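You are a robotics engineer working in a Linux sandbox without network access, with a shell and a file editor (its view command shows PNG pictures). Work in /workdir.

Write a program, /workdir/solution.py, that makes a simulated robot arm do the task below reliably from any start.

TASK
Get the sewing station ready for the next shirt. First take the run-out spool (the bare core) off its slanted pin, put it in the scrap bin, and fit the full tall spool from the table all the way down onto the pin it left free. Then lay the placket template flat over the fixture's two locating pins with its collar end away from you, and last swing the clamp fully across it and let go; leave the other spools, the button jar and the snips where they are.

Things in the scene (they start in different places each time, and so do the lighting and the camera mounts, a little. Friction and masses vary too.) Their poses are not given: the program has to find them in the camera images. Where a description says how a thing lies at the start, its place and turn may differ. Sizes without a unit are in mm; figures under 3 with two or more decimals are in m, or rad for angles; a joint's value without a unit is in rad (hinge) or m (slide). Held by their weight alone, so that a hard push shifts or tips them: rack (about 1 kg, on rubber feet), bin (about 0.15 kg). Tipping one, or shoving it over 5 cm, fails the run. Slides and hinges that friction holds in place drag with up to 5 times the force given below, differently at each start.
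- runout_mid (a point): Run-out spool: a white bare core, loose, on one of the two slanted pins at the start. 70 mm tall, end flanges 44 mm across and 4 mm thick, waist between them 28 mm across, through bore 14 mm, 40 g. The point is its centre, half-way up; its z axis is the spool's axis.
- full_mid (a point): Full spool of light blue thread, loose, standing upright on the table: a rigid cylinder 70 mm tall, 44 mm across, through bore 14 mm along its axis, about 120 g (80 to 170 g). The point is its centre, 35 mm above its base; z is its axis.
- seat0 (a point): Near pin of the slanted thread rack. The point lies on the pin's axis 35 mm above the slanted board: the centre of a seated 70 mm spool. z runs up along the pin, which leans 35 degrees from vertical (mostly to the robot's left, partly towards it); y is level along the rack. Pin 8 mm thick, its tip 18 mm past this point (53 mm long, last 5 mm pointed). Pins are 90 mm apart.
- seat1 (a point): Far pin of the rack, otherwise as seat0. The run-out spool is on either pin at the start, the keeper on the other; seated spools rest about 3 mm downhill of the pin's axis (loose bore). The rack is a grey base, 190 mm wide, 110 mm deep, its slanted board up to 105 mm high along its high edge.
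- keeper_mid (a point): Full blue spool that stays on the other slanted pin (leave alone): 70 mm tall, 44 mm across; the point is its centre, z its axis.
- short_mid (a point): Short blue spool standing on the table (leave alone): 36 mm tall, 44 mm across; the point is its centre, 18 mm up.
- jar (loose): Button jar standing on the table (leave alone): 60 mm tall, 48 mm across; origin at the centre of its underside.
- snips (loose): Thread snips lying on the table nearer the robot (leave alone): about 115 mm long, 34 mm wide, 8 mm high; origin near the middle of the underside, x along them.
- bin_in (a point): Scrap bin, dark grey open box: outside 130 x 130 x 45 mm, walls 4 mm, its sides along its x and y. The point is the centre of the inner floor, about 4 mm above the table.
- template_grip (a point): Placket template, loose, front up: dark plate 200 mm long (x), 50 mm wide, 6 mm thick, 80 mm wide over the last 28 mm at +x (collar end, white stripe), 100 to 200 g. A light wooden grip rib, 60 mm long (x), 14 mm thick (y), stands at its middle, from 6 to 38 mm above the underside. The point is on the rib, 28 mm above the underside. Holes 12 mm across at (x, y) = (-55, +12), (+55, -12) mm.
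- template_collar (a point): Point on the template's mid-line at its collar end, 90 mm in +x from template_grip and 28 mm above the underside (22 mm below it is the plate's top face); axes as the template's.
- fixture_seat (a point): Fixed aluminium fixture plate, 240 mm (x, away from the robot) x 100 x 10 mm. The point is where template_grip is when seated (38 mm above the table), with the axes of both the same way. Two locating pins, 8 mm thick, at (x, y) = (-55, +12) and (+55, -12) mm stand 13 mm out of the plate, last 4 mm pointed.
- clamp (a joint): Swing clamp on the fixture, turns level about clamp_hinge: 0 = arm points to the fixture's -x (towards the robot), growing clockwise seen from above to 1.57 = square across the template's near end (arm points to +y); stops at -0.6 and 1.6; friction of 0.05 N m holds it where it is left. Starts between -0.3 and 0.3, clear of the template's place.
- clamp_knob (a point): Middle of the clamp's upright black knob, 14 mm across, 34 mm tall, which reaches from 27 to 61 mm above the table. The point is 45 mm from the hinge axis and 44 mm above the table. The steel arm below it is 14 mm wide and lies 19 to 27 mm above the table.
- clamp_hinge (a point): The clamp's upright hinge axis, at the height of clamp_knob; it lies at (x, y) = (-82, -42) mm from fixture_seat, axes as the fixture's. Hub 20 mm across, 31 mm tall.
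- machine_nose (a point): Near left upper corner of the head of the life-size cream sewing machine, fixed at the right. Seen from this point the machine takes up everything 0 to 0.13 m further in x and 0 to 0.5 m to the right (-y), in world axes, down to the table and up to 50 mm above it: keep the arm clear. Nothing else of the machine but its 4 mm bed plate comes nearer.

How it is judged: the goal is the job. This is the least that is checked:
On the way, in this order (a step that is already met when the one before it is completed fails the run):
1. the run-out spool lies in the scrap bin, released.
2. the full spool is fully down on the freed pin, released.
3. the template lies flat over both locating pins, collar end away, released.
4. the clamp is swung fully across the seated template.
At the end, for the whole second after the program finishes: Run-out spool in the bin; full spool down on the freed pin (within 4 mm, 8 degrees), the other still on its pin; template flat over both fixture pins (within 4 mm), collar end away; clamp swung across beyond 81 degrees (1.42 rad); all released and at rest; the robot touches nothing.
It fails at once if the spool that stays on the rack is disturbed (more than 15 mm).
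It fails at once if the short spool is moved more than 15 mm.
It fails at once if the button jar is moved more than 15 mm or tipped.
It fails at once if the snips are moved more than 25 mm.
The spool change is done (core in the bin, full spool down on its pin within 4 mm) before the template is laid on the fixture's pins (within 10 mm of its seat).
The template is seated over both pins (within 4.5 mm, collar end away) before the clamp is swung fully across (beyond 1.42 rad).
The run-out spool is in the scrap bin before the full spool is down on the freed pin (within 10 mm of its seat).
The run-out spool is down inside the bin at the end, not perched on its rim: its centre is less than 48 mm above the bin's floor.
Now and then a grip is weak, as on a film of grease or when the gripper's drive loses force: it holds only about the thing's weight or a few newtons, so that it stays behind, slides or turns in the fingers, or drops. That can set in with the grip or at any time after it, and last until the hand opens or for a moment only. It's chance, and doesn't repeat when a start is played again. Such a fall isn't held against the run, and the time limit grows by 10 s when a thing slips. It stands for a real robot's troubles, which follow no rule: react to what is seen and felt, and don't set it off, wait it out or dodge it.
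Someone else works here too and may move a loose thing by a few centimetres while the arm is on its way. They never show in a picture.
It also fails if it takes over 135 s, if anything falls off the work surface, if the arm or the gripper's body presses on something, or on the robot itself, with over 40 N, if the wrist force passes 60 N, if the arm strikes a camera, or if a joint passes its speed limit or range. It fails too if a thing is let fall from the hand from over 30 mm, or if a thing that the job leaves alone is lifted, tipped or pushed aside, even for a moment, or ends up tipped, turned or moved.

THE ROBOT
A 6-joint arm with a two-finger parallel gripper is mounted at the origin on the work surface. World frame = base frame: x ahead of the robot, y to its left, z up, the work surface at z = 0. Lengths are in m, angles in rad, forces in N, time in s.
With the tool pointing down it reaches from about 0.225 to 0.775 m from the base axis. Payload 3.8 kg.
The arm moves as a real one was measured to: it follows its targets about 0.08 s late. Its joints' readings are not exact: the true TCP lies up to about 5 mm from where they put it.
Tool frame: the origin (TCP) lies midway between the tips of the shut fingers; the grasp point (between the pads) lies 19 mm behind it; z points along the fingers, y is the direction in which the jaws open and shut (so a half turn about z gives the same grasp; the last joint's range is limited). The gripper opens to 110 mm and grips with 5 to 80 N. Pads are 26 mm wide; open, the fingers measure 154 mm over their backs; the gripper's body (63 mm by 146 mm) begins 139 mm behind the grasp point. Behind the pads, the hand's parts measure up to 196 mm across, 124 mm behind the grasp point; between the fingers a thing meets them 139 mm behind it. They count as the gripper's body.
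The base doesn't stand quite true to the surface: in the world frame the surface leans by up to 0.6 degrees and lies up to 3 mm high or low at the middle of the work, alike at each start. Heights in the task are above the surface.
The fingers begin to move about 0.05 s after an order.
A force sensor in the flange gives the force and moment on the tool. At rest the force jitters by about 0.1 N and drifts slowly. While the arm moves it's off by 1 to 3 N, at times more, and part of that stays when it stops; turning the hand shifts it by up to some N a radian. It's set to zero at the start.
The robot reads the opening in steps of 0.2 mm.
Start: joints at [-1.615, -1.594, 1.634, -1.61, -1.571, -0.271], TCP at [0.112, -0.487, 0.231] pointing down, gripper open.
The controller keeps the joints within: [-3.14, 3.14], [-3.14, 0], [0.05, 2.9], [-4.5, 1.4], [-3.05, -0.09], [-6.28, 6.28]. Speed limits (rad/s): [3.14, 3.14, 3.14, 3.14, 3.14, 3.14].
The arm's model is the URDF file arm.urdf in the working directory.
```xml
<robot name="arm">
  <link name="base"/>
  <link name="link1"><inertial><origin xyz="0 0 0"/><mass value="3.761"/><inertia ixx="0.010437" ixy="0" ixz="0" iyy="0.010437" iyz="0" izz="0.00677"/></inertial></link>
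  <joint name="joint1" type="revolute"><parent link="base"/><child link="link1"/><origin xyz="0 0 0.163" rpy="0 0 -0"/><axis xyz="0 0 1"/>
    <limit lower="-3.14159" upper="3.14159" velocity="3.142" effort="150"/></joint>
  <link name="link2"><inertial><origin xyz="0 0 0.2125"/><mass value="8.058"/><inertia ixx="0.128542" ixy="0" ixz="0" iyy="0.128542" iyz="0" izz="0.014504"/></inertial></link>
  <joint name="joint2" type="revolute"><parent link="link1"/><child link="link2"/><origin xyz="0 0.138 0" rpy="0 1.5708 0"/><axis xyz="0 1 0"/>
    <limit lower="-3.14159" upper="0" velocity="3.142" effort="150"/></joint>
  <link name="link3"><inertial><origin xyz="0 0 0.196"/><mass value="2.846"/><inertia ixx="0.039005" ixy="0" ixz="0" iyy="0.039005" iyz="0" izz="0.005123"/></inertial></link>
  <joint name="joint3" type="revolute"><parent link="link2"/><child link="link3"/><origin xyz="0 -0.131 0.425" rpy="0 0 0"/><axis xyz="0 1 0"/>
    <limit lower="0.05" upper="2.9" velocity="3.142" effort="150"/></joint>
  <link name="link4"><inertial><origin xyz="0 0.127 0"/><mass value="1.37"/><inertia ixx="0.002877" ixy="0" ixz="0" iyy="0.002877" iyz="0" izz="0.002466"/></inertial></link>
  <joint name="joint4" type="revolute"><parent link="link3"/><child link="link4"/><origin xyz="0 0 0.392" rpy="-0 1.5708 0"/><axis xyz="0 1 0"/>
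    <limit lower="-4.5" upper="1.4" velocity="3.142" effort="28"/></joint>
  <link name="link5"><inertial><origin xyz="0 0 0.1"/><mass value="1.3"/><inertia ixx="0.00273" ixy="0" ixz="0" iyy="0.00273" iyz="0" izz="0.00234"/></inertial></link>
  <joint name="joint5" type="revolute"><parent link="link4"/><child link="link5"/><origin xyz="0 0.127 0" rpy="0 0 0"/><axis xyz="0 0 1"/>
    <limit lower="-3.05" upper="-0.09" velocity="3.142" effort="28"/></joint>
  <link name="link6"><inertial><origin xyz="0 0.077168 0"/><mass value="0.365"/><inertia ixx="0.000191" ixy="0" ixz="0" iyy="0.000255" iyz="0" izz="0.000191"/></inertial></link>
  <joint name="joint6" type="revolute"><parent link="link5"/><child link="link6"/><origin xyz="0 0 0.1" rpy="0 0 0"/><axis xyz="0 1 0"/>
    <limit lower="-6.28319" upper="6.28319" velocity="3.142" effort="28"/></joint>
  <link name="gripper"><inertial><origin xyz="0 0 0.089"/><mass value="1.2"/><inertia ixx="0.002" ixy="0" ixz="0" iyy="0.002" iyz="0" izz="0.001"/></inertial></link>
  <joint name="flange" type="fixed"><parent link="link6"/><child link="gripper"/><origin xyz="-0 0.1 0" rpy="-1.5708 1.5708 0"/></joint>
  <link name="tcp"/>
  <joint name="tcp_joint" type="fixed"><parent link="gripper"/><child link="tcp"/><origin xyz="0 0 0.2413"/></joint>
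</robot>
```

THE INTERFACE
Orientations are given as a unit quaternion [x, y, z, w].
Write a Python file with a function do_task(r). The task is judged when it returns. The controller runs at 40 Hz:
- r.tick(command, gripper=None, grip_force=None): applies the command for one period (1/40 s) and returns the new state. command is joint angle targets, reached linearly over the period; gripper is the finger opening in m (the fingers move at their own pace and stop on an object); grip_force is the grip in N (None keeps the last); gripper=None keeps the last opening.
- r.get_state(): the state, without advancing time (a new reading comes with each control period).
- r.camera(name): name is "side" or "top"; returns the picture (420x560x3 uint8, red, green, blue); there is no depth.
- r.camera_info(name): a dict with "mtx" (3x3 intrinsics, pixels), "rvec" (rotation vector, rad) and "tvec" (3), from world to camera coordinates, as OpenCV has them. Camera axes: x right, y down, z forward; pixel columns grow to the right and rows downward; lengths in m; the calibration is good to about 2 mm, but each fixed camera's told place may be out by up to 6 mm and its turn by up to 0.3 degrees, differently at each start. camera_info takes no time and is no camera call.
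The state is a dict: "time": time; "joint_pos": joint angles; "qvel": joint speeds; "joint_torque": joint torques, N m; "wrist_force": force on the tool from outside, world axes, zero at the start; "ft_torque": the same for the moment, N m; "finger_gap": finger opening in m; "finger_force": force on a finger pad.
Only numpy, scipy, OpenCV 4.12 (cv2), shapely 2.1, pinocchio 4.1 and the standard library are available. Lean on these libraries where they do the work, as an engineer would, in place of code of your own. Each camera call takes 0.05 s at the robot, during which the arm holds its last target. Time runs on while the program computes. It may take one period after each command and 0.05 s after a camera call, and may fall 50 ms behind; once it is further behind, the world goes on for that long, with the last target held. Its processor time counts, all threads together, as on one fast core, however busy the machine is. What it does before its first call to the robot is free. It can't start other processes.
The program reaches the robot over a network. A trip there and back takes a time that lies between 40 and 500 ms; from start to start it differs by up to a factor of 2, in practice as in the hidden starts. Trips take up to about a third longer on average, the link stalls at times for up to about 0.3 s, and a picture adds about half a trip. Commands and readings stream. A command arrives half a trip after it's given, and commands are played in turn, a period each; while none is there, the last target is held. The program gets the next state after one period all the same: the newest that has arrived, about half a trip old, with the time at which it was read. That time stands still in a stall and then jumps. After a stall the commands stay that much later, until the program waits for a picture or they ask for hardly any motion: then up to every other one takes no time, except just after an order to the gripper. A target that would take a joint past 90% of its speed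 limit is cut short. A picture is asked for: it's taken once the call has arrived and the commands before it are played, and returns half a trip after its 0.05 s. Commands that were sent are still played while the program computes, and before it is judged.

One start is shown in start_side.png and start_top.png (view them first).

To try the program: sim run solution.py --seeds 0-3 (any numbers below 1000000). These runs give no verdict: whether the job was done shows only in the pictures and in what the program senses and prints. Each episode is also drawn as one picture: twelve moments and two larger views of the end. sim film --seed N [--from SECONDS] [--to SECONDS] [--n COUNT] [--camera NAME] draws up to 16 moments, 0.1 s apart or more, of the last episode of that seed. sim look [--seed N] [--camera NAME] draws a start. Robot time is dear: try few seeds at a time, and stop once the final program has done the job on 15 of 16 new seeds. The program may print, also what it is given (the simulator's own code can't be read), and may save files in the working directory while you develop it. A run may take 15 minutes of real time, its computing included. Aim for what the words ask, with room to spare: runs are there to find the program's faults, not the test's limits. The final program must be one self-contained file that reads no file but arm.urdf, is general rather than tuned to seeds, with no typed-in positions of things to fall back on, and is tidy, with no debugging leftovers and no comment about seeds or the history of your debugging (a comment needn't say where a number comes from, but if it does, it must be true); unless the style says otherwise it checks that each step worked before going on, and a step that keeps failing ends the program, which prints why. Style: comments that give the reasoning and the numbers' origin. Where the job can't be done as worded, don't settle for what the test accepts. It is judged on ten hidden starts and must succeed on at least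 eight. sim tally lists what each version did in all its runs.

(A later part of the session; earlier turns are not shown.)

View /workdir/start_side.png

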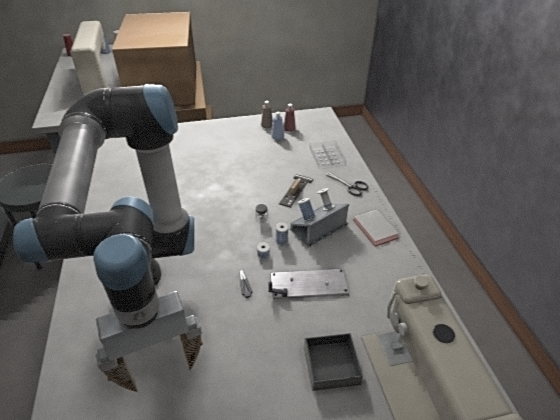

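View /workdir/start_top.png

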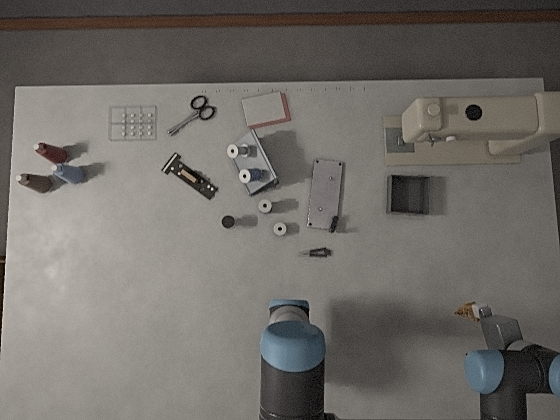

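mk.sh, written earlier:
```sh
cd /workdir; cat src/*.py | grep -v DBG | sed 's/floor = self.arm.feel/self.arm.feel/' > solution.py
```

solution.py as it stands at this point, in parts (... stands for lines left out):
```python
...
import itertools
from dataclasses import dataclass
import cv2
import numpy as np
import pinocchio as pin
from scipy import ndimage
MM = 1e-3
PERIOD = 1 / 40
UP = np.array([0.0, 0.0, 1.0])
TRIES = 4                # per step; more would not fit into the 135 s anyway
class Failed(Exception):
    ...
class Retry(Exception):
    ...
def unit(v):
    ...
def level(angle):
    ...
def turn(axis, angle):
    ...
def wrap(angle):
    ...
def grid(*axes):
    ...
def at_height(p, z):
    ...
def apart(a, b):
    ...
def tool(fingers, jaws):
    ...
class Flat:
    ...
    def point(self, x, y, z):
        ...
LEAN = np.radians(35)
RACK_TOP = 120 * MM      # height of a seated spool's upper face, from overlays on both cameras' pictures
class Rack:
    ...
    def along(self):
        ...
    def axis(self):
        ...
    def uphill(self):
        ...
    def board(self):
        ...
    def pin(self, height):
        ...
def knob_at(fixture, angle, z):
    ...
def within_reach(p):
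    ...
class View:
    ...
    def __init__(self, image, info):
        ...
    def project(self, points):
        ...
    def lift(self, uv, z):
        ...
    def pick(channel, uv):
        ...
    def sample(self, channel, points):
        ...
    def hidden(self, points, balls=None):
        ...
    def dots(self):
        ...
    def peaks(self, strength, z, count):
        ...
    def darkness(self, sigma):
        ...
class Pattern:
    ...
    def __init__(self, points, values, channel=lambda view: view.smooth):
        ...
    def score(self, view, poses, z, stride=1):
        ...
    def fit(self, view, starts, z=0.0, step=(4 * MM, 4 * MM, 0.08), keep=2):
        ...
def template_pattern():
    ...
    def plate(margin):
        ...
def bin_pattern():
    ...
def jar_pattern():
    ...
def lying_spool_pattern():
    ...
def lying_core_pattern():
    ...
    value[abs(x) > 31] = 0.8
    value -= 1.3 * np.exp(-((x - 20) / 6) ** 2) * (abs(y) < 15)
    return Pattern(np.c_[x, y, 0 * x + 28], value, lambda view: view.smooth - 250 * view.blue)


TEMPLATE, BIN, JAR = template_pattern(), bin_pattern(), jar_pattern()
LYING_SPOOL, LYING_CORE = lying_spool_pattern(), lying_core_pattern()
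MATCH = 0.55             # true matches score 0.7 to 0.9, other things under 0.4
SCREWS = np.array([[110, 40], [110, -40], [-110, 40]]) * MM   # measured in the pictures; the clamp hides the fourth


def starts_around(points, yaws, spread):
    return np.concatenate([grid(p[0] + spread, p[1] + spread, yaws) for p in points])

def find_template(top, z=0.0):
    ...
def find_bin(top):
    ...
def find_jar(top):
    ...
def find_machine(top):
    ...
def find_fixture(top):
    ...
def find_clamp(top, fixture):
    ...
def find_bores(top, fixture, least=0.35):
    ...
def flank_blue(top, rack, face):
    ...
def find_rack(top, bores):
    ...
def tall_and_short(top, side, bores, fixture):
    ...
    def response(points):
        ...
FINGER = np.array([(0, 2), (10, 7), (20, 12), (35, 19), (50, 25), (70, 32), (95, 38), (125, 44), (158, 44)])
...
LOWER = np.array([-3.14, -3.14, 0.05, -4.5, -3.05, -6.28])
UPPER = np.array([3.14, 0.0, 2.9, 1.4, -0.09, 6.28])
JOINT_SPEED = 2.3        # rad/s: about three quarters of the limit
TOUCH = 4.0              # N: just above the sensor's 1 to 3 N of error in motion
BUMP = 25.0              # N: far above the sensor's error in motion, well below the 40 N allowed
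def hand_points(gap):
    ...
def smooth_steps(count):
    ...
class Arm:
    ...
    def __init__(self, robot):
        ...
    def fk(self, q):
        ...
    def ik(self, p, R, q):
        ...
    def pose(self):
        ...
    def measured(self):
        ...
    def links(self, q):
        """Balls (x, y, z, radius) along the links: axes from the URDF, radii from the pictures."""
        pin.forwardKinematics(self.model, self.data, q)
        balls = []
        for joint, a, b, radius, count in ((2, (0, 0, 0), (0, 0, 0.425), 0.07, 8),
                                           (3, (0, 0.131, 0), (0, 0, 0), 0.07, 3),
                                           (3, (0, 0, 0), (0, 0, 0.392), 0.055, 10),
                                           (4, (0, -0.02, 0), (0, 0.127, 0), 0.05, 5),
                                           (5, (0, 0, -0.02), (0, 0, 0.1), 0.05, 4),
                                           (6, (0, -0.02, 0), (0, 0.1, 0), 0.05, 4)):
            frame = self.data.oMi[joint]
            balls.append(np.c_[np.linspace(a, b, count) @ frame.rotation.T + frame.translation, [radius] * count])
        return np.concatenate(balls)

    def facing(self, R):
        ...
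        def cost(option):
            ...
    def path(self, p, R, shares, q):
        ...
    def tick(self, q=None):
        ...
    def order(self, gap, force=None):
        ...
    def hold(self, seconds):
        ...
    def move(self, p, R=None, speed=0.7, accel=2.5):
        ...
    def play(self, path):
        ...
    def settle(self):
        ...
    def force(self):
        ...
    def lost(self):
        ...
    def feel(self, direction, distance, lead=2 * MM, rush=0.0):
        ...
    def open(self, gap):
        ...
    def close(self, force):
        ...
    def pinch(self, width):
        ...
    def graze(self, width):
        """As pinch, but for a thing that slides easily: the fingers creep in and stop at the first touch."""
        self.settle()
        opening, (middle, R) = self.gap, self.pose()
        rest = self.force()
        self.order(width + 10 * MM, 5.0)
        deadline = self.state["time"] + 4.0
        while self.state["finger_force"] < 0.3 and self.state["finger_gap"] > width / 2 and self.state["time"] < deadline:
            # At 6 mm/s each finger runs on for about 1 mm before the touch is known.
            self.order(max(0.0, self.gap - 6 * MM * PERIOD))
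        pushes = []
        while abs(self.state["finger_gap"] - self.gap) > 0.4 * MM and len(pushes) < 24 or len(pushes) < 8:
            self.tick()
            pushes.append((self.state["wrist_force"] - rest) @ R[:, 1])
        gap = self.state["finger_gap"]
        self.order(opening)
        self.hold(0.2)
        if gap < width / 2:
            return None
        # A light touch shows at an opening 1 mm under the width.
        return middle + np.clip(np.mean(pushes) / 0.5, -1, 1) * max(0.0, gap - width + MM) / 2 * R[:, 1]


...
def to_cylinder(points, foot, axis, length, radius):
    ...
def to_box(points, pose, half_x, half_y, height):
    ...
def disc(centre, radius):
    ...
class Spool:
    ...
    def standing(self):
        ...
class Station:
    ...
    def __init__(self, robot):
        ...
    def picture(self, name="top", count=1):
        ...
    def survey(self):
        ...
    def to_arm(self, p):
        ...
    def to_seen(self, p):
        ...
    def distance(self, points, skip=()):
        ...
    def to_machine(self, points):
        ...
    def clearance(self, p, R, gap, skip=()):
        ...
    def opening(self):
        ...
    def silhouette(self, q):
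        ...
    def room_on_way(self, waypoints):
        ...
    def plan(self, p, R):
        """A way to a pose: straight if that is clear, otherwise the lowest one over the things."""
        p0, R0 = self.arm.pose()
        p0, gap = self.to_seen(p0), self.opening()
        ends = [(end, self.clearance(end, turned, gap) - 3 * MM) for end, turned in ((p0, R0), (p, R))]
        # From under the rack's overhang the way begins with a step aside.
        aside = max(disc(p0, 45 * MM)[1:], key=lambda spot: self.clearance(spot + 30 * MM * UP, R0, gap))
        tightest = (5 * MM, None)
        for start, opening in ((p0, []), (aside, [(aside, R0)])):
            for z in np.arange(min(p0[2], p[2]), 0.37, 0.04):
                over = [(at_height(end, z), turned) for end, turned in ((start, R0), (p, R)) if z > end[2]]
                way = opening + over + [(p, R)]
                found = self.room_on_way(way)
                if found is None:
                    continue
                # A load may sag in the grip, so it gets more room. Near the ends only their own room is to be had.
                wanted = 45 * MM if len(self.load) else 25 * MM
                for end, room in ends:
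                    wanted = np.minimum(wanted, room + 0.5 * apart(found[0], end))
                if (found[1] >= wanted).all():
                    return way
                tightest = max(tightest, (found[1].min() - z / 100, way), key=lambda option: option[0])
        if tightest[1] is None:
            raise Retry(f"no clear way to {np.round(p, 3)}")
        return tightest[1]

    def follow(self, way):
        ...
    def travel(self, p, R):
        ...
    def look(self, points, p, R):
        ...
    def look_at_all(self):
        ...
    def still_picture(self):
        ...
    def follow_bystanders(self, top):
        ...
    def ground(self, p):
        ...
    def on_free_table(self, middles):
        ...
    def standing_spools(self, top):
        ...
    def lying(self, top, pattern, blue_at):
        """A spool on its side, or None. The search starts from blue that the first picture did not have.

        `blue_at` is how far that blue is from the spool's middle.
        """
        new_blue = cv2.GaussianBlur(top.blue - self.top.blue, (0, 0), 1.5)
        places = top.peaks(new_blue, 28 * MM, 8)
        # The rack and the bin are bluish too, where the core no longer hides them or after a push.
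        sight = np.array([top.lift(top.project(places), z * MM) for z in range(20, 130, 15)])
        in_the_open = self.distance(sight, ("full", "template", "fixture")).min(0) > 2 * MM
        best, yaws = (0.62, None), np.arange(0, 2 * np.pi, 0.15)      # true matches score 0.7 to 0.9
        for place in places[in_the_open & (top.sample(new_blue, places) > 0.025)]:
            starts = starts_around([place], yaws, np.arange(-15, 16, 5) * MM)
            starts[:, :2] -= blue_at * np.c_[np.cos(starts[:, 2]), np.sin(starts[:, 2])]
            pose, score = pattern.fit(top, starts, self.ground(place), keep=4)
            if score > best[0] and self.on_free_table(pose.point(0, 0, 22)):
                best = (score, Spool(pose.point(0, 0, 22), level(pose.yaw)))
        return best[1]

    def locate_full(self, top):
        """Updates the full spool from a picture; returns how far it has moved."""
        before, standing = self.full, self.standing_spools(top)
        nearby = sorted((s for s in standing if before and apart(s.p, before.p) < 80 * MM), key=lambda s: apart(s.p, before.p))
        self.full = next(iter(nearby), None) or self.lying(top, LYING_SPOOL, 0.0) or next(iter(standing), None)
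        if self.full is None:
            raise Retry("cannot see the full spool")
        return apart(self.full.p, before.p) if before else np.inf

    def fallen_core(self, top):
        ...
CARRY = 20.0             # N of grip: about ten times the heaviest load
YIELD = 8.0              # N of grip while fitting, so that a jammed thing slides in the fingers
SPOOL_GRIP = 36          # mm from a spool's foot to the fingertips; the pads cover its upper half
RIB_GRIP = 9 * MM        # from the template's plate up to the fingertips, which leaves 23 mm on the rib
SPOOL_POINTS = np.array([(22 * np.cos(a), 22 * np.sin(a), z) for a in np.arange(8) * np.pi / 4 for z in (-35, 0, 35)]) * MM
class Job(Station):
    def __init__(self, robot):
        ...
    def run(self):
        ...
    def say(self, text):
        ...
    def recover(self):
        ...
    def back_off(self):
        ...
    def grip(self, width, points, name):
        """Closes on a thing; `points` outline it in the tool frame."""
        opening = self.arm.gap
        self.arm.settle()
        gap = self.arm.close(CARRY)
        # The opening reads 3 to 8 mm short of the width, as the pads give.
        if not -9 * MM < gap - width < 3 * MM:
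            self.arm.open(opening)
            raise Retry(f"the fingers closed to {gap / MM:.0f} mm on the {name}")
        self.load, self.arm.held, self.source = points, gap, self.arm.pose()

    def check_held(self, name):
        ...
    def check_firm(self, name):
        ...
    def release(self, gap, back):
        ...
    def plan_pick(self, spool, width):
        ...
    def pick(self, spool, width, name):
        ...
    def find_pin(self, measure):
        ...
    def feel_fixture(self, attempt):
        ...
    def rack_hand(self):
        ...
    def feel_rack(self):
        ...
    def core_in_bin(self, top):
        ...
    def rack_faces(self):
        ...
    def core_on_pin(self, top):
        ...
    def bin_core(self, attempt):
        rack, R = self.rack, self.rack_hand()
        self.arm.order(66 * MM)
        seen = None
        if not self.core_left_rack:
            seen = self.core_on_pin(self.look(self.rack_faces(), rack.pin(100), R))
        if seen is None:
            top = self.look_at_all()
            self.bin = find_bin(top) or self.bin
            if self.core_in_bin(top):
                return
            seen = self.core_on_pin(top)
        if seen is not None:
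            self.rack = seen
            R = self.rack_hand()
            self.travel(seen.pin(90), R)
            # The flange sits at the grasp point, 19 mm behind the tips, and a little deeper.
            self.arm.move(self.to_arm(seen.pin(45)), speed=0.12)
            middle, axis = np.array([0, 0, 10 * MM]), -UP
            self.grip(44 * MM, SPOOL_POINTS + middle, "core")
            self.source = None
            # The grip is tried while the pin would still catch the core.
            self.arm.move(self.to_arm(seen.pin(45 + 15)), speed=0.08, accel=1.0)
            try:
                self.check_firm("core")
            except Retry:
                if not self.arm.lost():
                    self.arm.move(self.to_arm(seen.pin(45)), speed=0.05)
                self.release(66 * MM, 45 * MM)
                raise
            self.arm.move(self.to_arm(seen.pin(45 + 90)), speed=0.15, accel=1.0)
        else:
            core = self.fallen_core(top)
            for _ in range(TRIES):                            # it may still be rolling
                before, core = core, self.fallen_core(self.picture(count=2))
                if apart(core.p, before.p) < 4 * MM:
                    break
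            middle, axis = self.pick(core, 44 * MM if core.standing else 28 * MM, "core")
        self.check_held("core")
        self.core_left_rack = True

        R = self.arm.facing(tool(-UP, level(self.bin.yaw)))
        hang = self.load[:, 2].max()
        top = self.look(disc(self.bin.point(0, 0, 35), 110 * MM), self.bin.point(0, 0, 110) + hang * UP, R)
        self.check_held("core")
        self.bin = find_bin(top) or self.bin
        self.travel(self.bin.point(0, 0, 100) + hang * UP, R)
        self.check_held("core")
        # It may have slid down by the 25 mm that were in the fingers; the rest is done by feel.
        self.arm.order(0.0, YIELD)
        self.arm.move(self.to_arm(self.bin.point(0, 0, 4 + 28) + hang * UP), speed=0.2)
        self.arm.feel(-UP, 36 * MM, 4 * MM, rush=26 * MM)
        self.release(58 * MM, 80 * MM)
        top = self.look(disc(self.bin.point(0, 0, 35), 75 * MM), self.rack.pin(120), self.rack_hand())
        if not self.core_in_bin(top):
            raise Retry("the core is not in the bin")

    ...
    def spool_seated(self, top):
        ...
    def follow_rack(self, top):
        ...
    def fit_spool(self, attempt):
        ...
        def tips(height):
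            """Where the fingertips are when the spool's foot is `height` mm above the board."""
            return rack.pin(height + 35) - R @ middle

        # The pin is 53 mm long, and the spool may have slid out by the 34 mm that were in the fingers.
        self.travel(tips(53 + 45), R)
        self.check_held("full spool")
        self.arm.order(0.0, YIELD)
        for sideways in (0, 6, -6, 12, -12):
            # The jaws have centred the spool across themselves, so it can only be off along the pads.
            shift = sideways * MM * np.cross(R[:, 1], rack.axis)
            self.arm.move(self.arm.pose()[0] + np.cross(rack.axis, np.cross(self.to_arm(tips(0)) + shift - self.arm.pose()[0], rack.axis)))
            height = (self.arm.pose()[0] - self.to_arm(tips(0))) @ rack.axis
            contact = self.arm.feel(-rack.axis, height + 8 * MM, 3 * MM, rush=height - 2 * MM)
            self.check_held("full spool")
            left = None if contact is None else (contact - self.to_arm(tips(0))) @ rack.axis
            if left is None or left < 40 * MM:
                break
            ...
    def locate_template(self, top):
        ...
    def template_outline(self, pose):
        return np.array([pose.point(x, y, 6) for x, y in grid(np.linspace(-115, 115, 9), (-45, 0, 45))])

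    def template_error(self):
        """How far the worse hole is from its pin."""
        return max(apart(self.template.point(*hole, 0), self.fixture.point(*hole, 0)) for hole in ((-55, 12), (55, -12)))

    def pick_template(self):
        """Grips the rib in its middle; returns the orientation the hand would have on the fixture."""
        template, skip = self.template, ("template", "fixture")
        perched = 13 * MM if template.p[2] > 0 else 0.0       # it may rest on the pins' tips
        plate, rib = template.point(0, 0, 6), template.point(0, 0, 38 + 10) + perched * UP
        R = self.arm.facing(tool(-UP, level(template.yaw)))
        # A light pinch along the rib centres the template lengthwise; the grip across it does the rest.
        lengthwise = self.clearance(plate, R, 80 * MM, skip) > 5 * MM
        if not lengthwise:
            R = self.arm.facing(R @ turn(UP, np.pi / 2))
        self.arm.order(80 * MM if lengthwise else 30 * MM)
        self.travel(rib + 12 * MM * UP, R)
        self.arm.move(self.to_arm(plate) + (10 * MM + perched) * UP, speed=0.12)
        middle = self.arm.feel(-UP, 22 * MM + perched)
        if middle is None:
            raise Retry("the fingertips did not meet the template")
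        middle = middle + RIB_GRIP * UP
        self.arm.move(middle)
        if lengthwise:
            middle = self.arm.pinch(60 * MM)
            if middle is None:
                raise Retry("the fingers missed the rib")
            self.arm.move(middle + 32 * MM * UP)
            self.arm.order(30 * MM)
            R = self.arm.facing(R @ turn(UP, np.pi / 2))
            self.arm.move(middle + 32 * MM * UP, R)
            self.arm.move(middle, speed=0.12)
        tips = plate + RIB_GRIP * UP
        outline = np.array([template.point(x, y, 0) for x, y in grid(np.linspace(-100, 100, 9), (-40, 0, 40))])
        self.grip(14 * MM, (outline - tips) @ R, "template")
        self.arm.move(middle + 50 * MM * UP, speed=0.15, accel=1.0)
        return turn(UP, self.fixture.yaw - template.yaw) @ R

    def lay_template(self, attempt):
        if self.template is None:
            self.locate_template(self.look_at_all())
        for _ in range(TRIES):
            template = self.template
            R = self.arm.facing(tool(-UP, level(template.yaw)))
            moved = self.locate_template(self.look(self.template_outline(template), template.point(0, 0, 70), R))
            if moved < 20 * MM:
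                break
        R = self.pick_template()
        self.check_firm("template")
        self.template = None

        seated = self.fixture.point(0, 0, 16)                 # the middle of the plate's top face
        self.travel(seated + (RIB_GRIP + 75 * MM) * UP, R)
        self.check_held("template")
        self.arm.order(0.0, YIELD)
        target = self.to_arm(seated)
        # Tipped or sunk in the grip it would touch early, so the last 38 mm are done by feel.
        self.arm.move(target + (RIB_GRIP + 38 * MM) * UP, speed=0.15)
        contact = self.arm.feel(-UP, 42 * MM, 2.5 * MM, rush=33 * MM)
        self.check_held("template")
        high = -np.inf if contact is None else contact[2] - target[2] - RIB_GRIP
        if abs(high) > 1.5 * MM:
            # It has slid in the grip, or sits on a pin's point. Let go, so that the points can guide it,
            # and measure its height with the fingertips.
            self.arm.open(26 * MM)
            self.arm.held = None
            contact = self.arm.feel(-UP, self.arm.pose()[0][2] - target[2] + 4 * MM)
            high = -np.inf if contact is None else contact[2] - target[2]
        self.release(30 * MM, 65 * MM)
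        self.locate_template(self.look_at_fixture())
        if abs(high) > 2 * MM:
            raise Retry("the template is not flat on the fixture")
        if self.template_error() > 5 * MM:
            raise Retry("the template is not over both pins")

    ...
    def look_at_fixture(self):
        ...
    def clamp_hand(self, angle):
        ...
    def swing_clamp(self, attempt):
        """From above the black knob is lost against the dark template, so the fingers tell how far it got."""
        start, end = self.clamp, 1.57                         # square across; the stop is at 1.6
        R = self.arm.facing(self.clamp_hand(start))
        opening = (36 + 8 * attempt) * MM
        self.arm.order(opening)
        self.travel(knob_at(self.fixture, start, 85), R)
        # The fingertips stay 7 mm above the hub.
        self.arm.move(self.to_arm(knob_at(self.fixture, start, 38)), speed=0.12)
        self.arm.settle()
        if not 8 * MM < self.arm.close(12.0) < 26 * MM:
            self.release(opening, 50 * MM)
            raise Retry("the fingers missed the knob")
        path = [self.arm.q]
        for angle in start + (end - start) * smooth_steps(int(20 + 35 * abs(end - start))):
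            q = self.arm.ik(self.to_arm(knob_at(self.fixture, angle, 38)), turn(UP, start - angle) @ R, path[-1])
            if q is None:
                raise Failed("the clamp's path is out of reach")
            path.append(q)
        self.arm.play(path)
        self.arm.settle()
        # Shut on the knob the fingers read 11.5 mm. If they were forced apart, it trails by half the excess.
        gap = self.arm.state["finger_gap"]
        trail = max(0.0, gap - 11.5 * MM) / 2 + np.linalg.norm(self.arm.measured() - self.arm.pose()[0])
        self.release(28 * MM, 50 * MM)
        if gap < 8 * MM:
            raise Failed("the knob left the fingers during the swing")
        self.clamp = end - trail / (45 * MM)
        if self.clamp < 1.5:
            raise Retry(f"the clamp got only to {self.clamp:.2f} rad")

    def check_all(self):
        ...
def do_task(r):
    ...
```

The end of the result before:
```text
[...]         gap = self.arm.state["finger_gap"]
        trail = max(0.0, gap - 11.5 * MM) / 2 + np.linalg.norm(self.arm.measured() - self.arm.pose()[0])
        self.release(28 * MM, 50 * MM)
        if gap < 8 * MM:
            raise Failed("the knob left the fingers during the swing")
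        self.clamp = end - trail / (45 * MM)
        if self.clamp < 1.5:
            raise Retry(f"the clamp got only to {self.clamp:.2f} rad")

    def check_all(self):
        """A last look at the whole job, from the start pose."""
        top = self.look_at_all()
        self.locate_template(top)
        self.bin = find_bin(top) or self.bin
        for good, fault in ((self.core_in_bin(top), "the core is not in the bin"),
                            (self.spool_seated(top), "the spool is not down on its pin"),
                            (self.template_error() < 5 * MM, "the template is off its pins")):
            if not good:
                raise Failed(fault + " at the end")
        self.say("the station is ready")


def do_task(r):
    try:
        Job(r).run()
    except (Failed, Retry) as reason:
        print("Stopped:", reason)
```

```bash
cd /workdir; python - <<'E'
exec(open('ed.py').read())
rep(J,"        # The opening reads 3 to 8 mm short of the width, as the pads give.\n        if not -9 * MM","        # On a good grip the opening reads up to 3 mm short of the width, as the pads give.\n        if not -7 * MM")
rep(J,"# The flange sits at the grasp point, 19 mm behind the tips, and a little deeper.","# The fingertips go 25 mm past the upper face, which puts the flange just behind the grasp point.")
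rep(J,"self.release(28 * MM, 50 * MM)","self.release(gap + 16 * MM, 50 * MM)")
rep(J,"    def pick_template(self):","    def pick_template(self, again):")
rep(J,"perched = 13 * MM if template.p[2] > 0 else 0.0       # it may rest on the pins' tips","perched = 13 * MM if again else 0.0                   # after a failed try it may rest on the pins' tips")
rep(J,"self.pick_template()","self.pick_template(attempt > 0)")
sub(J,"            shift = sideways","            contact = self.arm.feel(-rack.axis",'''            home = self.to_arm(tips(0)) + sideways * MM * np.cross(R[:, 1], rack.axis)
            height = (self.arm.pose()[0] - home) @ rack.axis
            self.arm.move(home + height * rack.axis)
''')
rep(J,'''            left = None if contact is None else (contact - self.to_arm(tips(0))) @ rack.axis
''','''            left = None if contact is None else (contact - home) @ rack.axis
''')
rep(J,'''            if left is None or left < 40 * MM:
''','''            # Stopped by the pin's tip, 53 mm are left to go; by the board, no more than the spool has slid.
            if left is None or left < 40 * MM:
''')
rep(S,'''        nearby = sorted((s for s in standing if before and apart(s.p, before.p) < 80 * MM), key=lambda s: apart(s.p, before.p))
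''','''        nearby = [s for s in standing if before and apart(s.p, before.p) < 80 * MM]
        nearby.sort(key=lambda s: apart(s.p, before.p))
''')
rep(S,"for start, opening in","for start, first in"); rep(S,"way = opening + over","way = first + over")
rep(V,"# true matches score 0.7 to 0.9, other things under 0.4","# true matches score 0.7 to 0.9")
rep(A,"radii from the pictures","radii judged from the pictures")
rep(A,"# A light touch shows at an opening 1 mm under the width.","# With a touch of 1 to 2 N the opening reads about 1 mm short.")
E
bash mk.sh; wc -l src/*; grep -n "^def \|^class \|    def " solution.py | awk '{print $2,$3}' | sed 's/(.*//' | sort | uniq -d; sed -n '/^# -* the arm/,/^# -* the station/p' solution.py | sed -n '105,300p'
```

```text
  117 src/a_head.py
  185 src/b_vis.py
  132 src/c_find.py
  257 src/d_arm.py
  280 src/e_station.py
  491 src/f_job.py
 1462 total
def __init__
def pick
        self.state = self.robot.tick(self.q)

    def order(self, gap, force=None):
        self.gap = gap
        self.state = self.robot.tick(self.q, gripper=gap, grip_force=force)

    def hold(self, seconds):
        for _ in range(round(seconds / PERIOD)):
            self.tick()

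    def move(self, p, R=None, speed=0.7, accel=2.5):
        """Straight move; speed and accel are the peaks (1.875 and 5.77 are the minimum-jerk factors)."""
        p0, R0 = self.pose()
        R = R0 if R is None else R
        length, angle = np.linalg.norm(p - p0), np.linalg.norm(pin.log3(R @ R0.T))
        seconds = max(1.875 * length / speed, np.sqrt(5.77 * length / accel), np.sqrt(5.77 * angle / (4 * accel)), 0.1)
        while True:
            path = self.path(p, R, smooth_steps(int(np.ceil(seconds / PERIOD))), self.q)
            if path is None:
                raise Retry(f"{np.round(p, 3)} is out of reach")
            excess = np.abs(np.diff(path, axis=0)).max() / PERIOD / JOINT_SPEED
            if excess <= 1:
                break
            seconds *= 1.03 * excess
        self.play(path)

    def play(self, path):
        """Sends a path. If the hand runs into something, it goes back the way it came."""
        sent, rest = [self.q], self.state["wrist_force"]
        for q in path:
            self.tick(q)
            sent.append(q)
            if np.linalg.norm(self.state["wrist_force"] - rest) > BUMP:
                for back in sent[::-1]:
                    self.tick(back)
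                raise Retry("the hand ran into something")

    def settle(self):
        """Waits until the readings show the arm at its target, or at rest against something close to it."""
        deadline = self.state["time"] + 1.5
        while self.state["time"] < deadline:
            error = np.abs(self.state["joint_pos"] - self.q).max()
            if error < 3e-4 or (error < 4e-3 and np.abs(self.state["qvel"]).max() < 3e-3):
                return
            self.tick()

    def force(self):
        """The wrist force, averaged over 0.1 s against its jitter."""
        total = np.zeros(3)
        for _ in range(4):
            self.tick()
            total += self.state["wrist_force"]
        return total / 4

    def lost(self):
        """While carrying, the fingers are still ordered shut, so they close up as soon as the thing is gone."""
        return self.held is not None and self.state["finger_gap"] < self.held / 2

    def feel(self, direction, distance, lead=2 * MM, rush=0.0):
        """Advances until something pushes back; returns where that was, or None.

        The target never runs more than `lead` ahead of the last reading. That bounds the force
        whatever the network does, as hand and arm together give about 1 mm per 10 N. Over the
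        first `rush` of the way it may run 10 mm ahead: that is for a carried thing, which
        slides in the fingers before the force gets large.
        """
        start, R = self.pose()
        for _ in range(2):
            self.settle()
            rest = self.force()
            sent, moved = (self.pose()[0] - start) @ direction, self.state["time"]
            while (rest - self.state["wrist_force"]) @ direction < TOUCH:
                reached = (self.measured() - start) @ direction
                if reached > distance - 0.2 * MM or self.lost() or self.state["time"] > moved + 1.5:
                    return None
                allowed = max(lead, min(10 * MM, rush - reached))
                ahead = min(distance, reached + allowed, sent + allowed * PERIOD / 0.35)   # 0.35 s: a short delay
                if ahead > sent + 0.01 * MM:
                    sent, moved = ahead, self.state["time"]
                self.tick(self.ik(start + sent * direction, R, self.q))
            contact = start + (self.measured() - start) @ direction * direction
            self.move(contact - 0.3 * MM * direction, accel=10)
            # The targets that were already on their way press a real contact harder; a blip of the sensor fades.
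            deadline = self.state["time"] + 0.5
            while self.state["time"] < deadline:
                if (rest - self.state["wrist_force"]) @ direction > 1.5 * TOUCH:
                    return contact
                self.tick()
        return contact

    def open(self, gap):
        """Sets the opening and waits for the fingers."""
        self.order(gap)
        start = self.state["time"]
        while abs(self.state["finger_gap"] - gap) > 1.5 * MM and self.state["time"] < start + 2.0:
            self.tick()

    def close(self, force):
        """Shuts the fingers at a gentle 0.12 m/s until they stop; returns the opening there."""
        deadline, still = self.state["time"] + 3.5, (self.state["time"], self.state["finger_gap"])
        while self.state["time"] < deadline:
            self.order(max(0.0, self.gap - 0.12 * PERIOD), force)
            time, gap, pad = (self.state[key] for key in ("time", "finger_gap", "finger_force"))
            if abs(gap - still[1]) > 0.3 * MM or (pad < 0.1 and gap > 1.5 * MM):
                still = (time, gap)
            # Short of the ordered force, a standstill may only be a stall of the network.
            elif time - still[0] > (0.12 if pad > 0.8 * force else 0.5):
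                break
        self.order(0.0, force)
        return self.state["finger_gap"]

    def pinch(self, width):
        """Closes with 5 N on a thing `width` wide and opens again; returns its middle, or None if missed.

        The fingers are coupled, so on a fixed thing they stop when the nearer one touches. The
        opening then tells how far off the middle it is, and the wrist force on which side.
        """
        self.settle()
        opening, jaws = self.gap, self.pose()[1][:, 1]
        rest = self.force()
        gap = self.close(5.0)
        push = (self.force() - rest) @ jaws
        # Measured on a locating pin: the opening reads 3 mm short, and a pad gives 0.045 mm per N.
        offset = np.clip(push / 3, -1, 1) * max(0.0, (gap - width + 3 * MM) / 2) + 0.045 * MM * push
        middle = self.pose()[0]
        middle += ((self.measured() - middle) @ jaws + offset) * jaws
        self.order(opening)
        self.hold(0.25)
        return middle if gap > width - 5.5 * MM else None

    def graze(self, width):
        """As pinch, but for a thing that slides easily: the fingers creep in and stop at the first touch."""
        self.settle()
        opening, (middle, R) = self.gap, self.pose()
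        rest = self.force()
        self.order(width + 10 * MM, 5.0)
        deadline = self.state["time"] + 4.0
        while self.state["finger_force"] < 0.3 and self.state["finger_gap"] > width / 2 and self.state["time"] < deadline:
            # At 6 mm/s each finger runs on for about 1 mm before the touch is known.
            self.order(max(0.0, self.gap - 6 * MM * PERIOD))
        pushes = []
        while abs(self.state["finger_gap"] - self.gap) > 0.4 * MM and len(pushes) < 24 or len(pushes) < 8:
            self.tick()
            pushes.append((self.state["wrist_force"] - rest) @ R[:, 1])
        gap = self.state["finger_gap"]
        self.order(opening)
        self.hold(0.2)
        if gap < width / 2:
            return None
        # With a touch of 1 to 2 N the opening reads about 1 mm short.
        return middle + np.clip(np.mean(pushes) / 0.5, -1, 1) * max(0.0, gap - width + MM) / 2 * R[:, 1]


# ---------------------------------------------------------------- the station
```

```bash
cd /workdir; python - <<'E'
exec(open('ed.py').read())
rep(A,'''            if np.linalg.norm(self.state["wrist_force"] - rest) > BUMP:
''','''            # The sensor's zero wanders by over 10 N as the hand turns, so the force must be both large and new.
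            force = self.state["wrist_force"]
            if min(np.linalg.norm(force), np.linalg.norm(force - rest)) > BUMP:
''')
rep(A,'"""Straight move; speed','"""Smooth move to a pose; speed')
E
bash mk.sh; sim run solution.py --seeds 100-105 | tee f1.log
```

```text
seed 100: ran (98.87 s, 0.48 s of it while the program computed)
  peaks (forces smoothed over 0.04 s; joint_speed as a share of its limit): {'wrist_N': 18.25, 'joint_speed': 0.72}
  printed:
      15.2 s  feel for the fixture: done
      37.7 s  bin the core: done
      64.8 s  fit the full spool: done
      89.5 s  lay the template: done
      95.0 s  swing the clamp: done
      97.2 s  the station is ready
seed 101: ran (89.03 s, 0.43 s of it while the program computed)
  peaks (forces smoothed over 0.04 s; joint_speed as a share of its limit): {'wrist_N': 17.82, 'joint_speed': 0.71}
  printed:
      12.3 s  feel for the fixture: done
      30.8 s  bin the core: done
      56.7 s  fit the full spool: done
      79.6 s  lay the template: done
      85.3 s  swing the clamp: done
      87.4 s  the station is ready
seed 102: ran (94.12 s, 0.47 s of it while the program computed)
  peaks (forces smoothed over 0.04 s; joint_speed as a share of its limit): {'wrist_N': 22.13, 'joint_speed': 0.71}; upsets: ['bin was moved 26 mm at 2.8 s']
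  printed:
      12.6 s  feel for the fixture: done
      32.5 s  bin the core: done
      60.2 s  fit the full spool: done
      84.6 s  lay the template: done
      90.2 s  swing the clamp: done
      92.5 s  the station is ready
seed 103: ran (87.32 s, 0.42 s of it while the program computed)
  peaks (forces smoothed over 0.04 s; joint_speed as a share of its limit): {'wrist_N': 22.62, 'joint_speed': 0.72}; upsets: ['bin was moved 18 mm at 2.3 s']
  printed:
      13.8 s  feel for the fixture: done
      33.9 s  bin the core: done
      57.0 s  fit the full spool: done
      78.3 s  lay the template: done
      83.8 s  swing the clamp: done
      85.8 s  the station is ready
seed 104: ran (99.11 s, 0.4 s of it while the program computed)
  peaks (forces smoothed over 0.04 s; joint_speed as a share of its limit): {'wrist_N': 22.83, 'joint_speed': 0.72}
  printed:
      12.9 s  feel for the fixture: done
      33.3 s  bin the core: done
      62.6 s  fit the full spool: done
      89.3 s  lay the template: done
      95.3 s  swing the clamp: done
      97.4 s  the station is ready
seed 105: ran (90.25 s, 0.4 s of it while the program computed)
  peaks (forces smoothed over 0.04 s; joint_speed as a share of its limit): {'wrist_N': 17.8, 'joint_speed': 0.71}; upsets: ['bin was moved 29 mm at 2.6 s']
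  printed:
      11.5 s  feel for the fixture: done
      31.3 s  bin the core: done
      55.2 s  fit the full spool: done
      78.3 s  lay the template: done
      86.6 s  swing the clamp: done
      88.7 s  the station is ready
seed 100 drawn, picture: /workdir/pics/film_54_100.png
seed 101 drawn, picture: /workdir/pics/film_54_101.png
seed 102 drawn, picture: /workdir/pics/film_54_102.png
seed 103 drawn, picture: /workdir/pics/film_54_103.png
seed 104 drawn, picture: /workdir/pics/film_54_104.png
seed 105 drawn, picture: /workdir/pics/film_54_105.png
6 run
```

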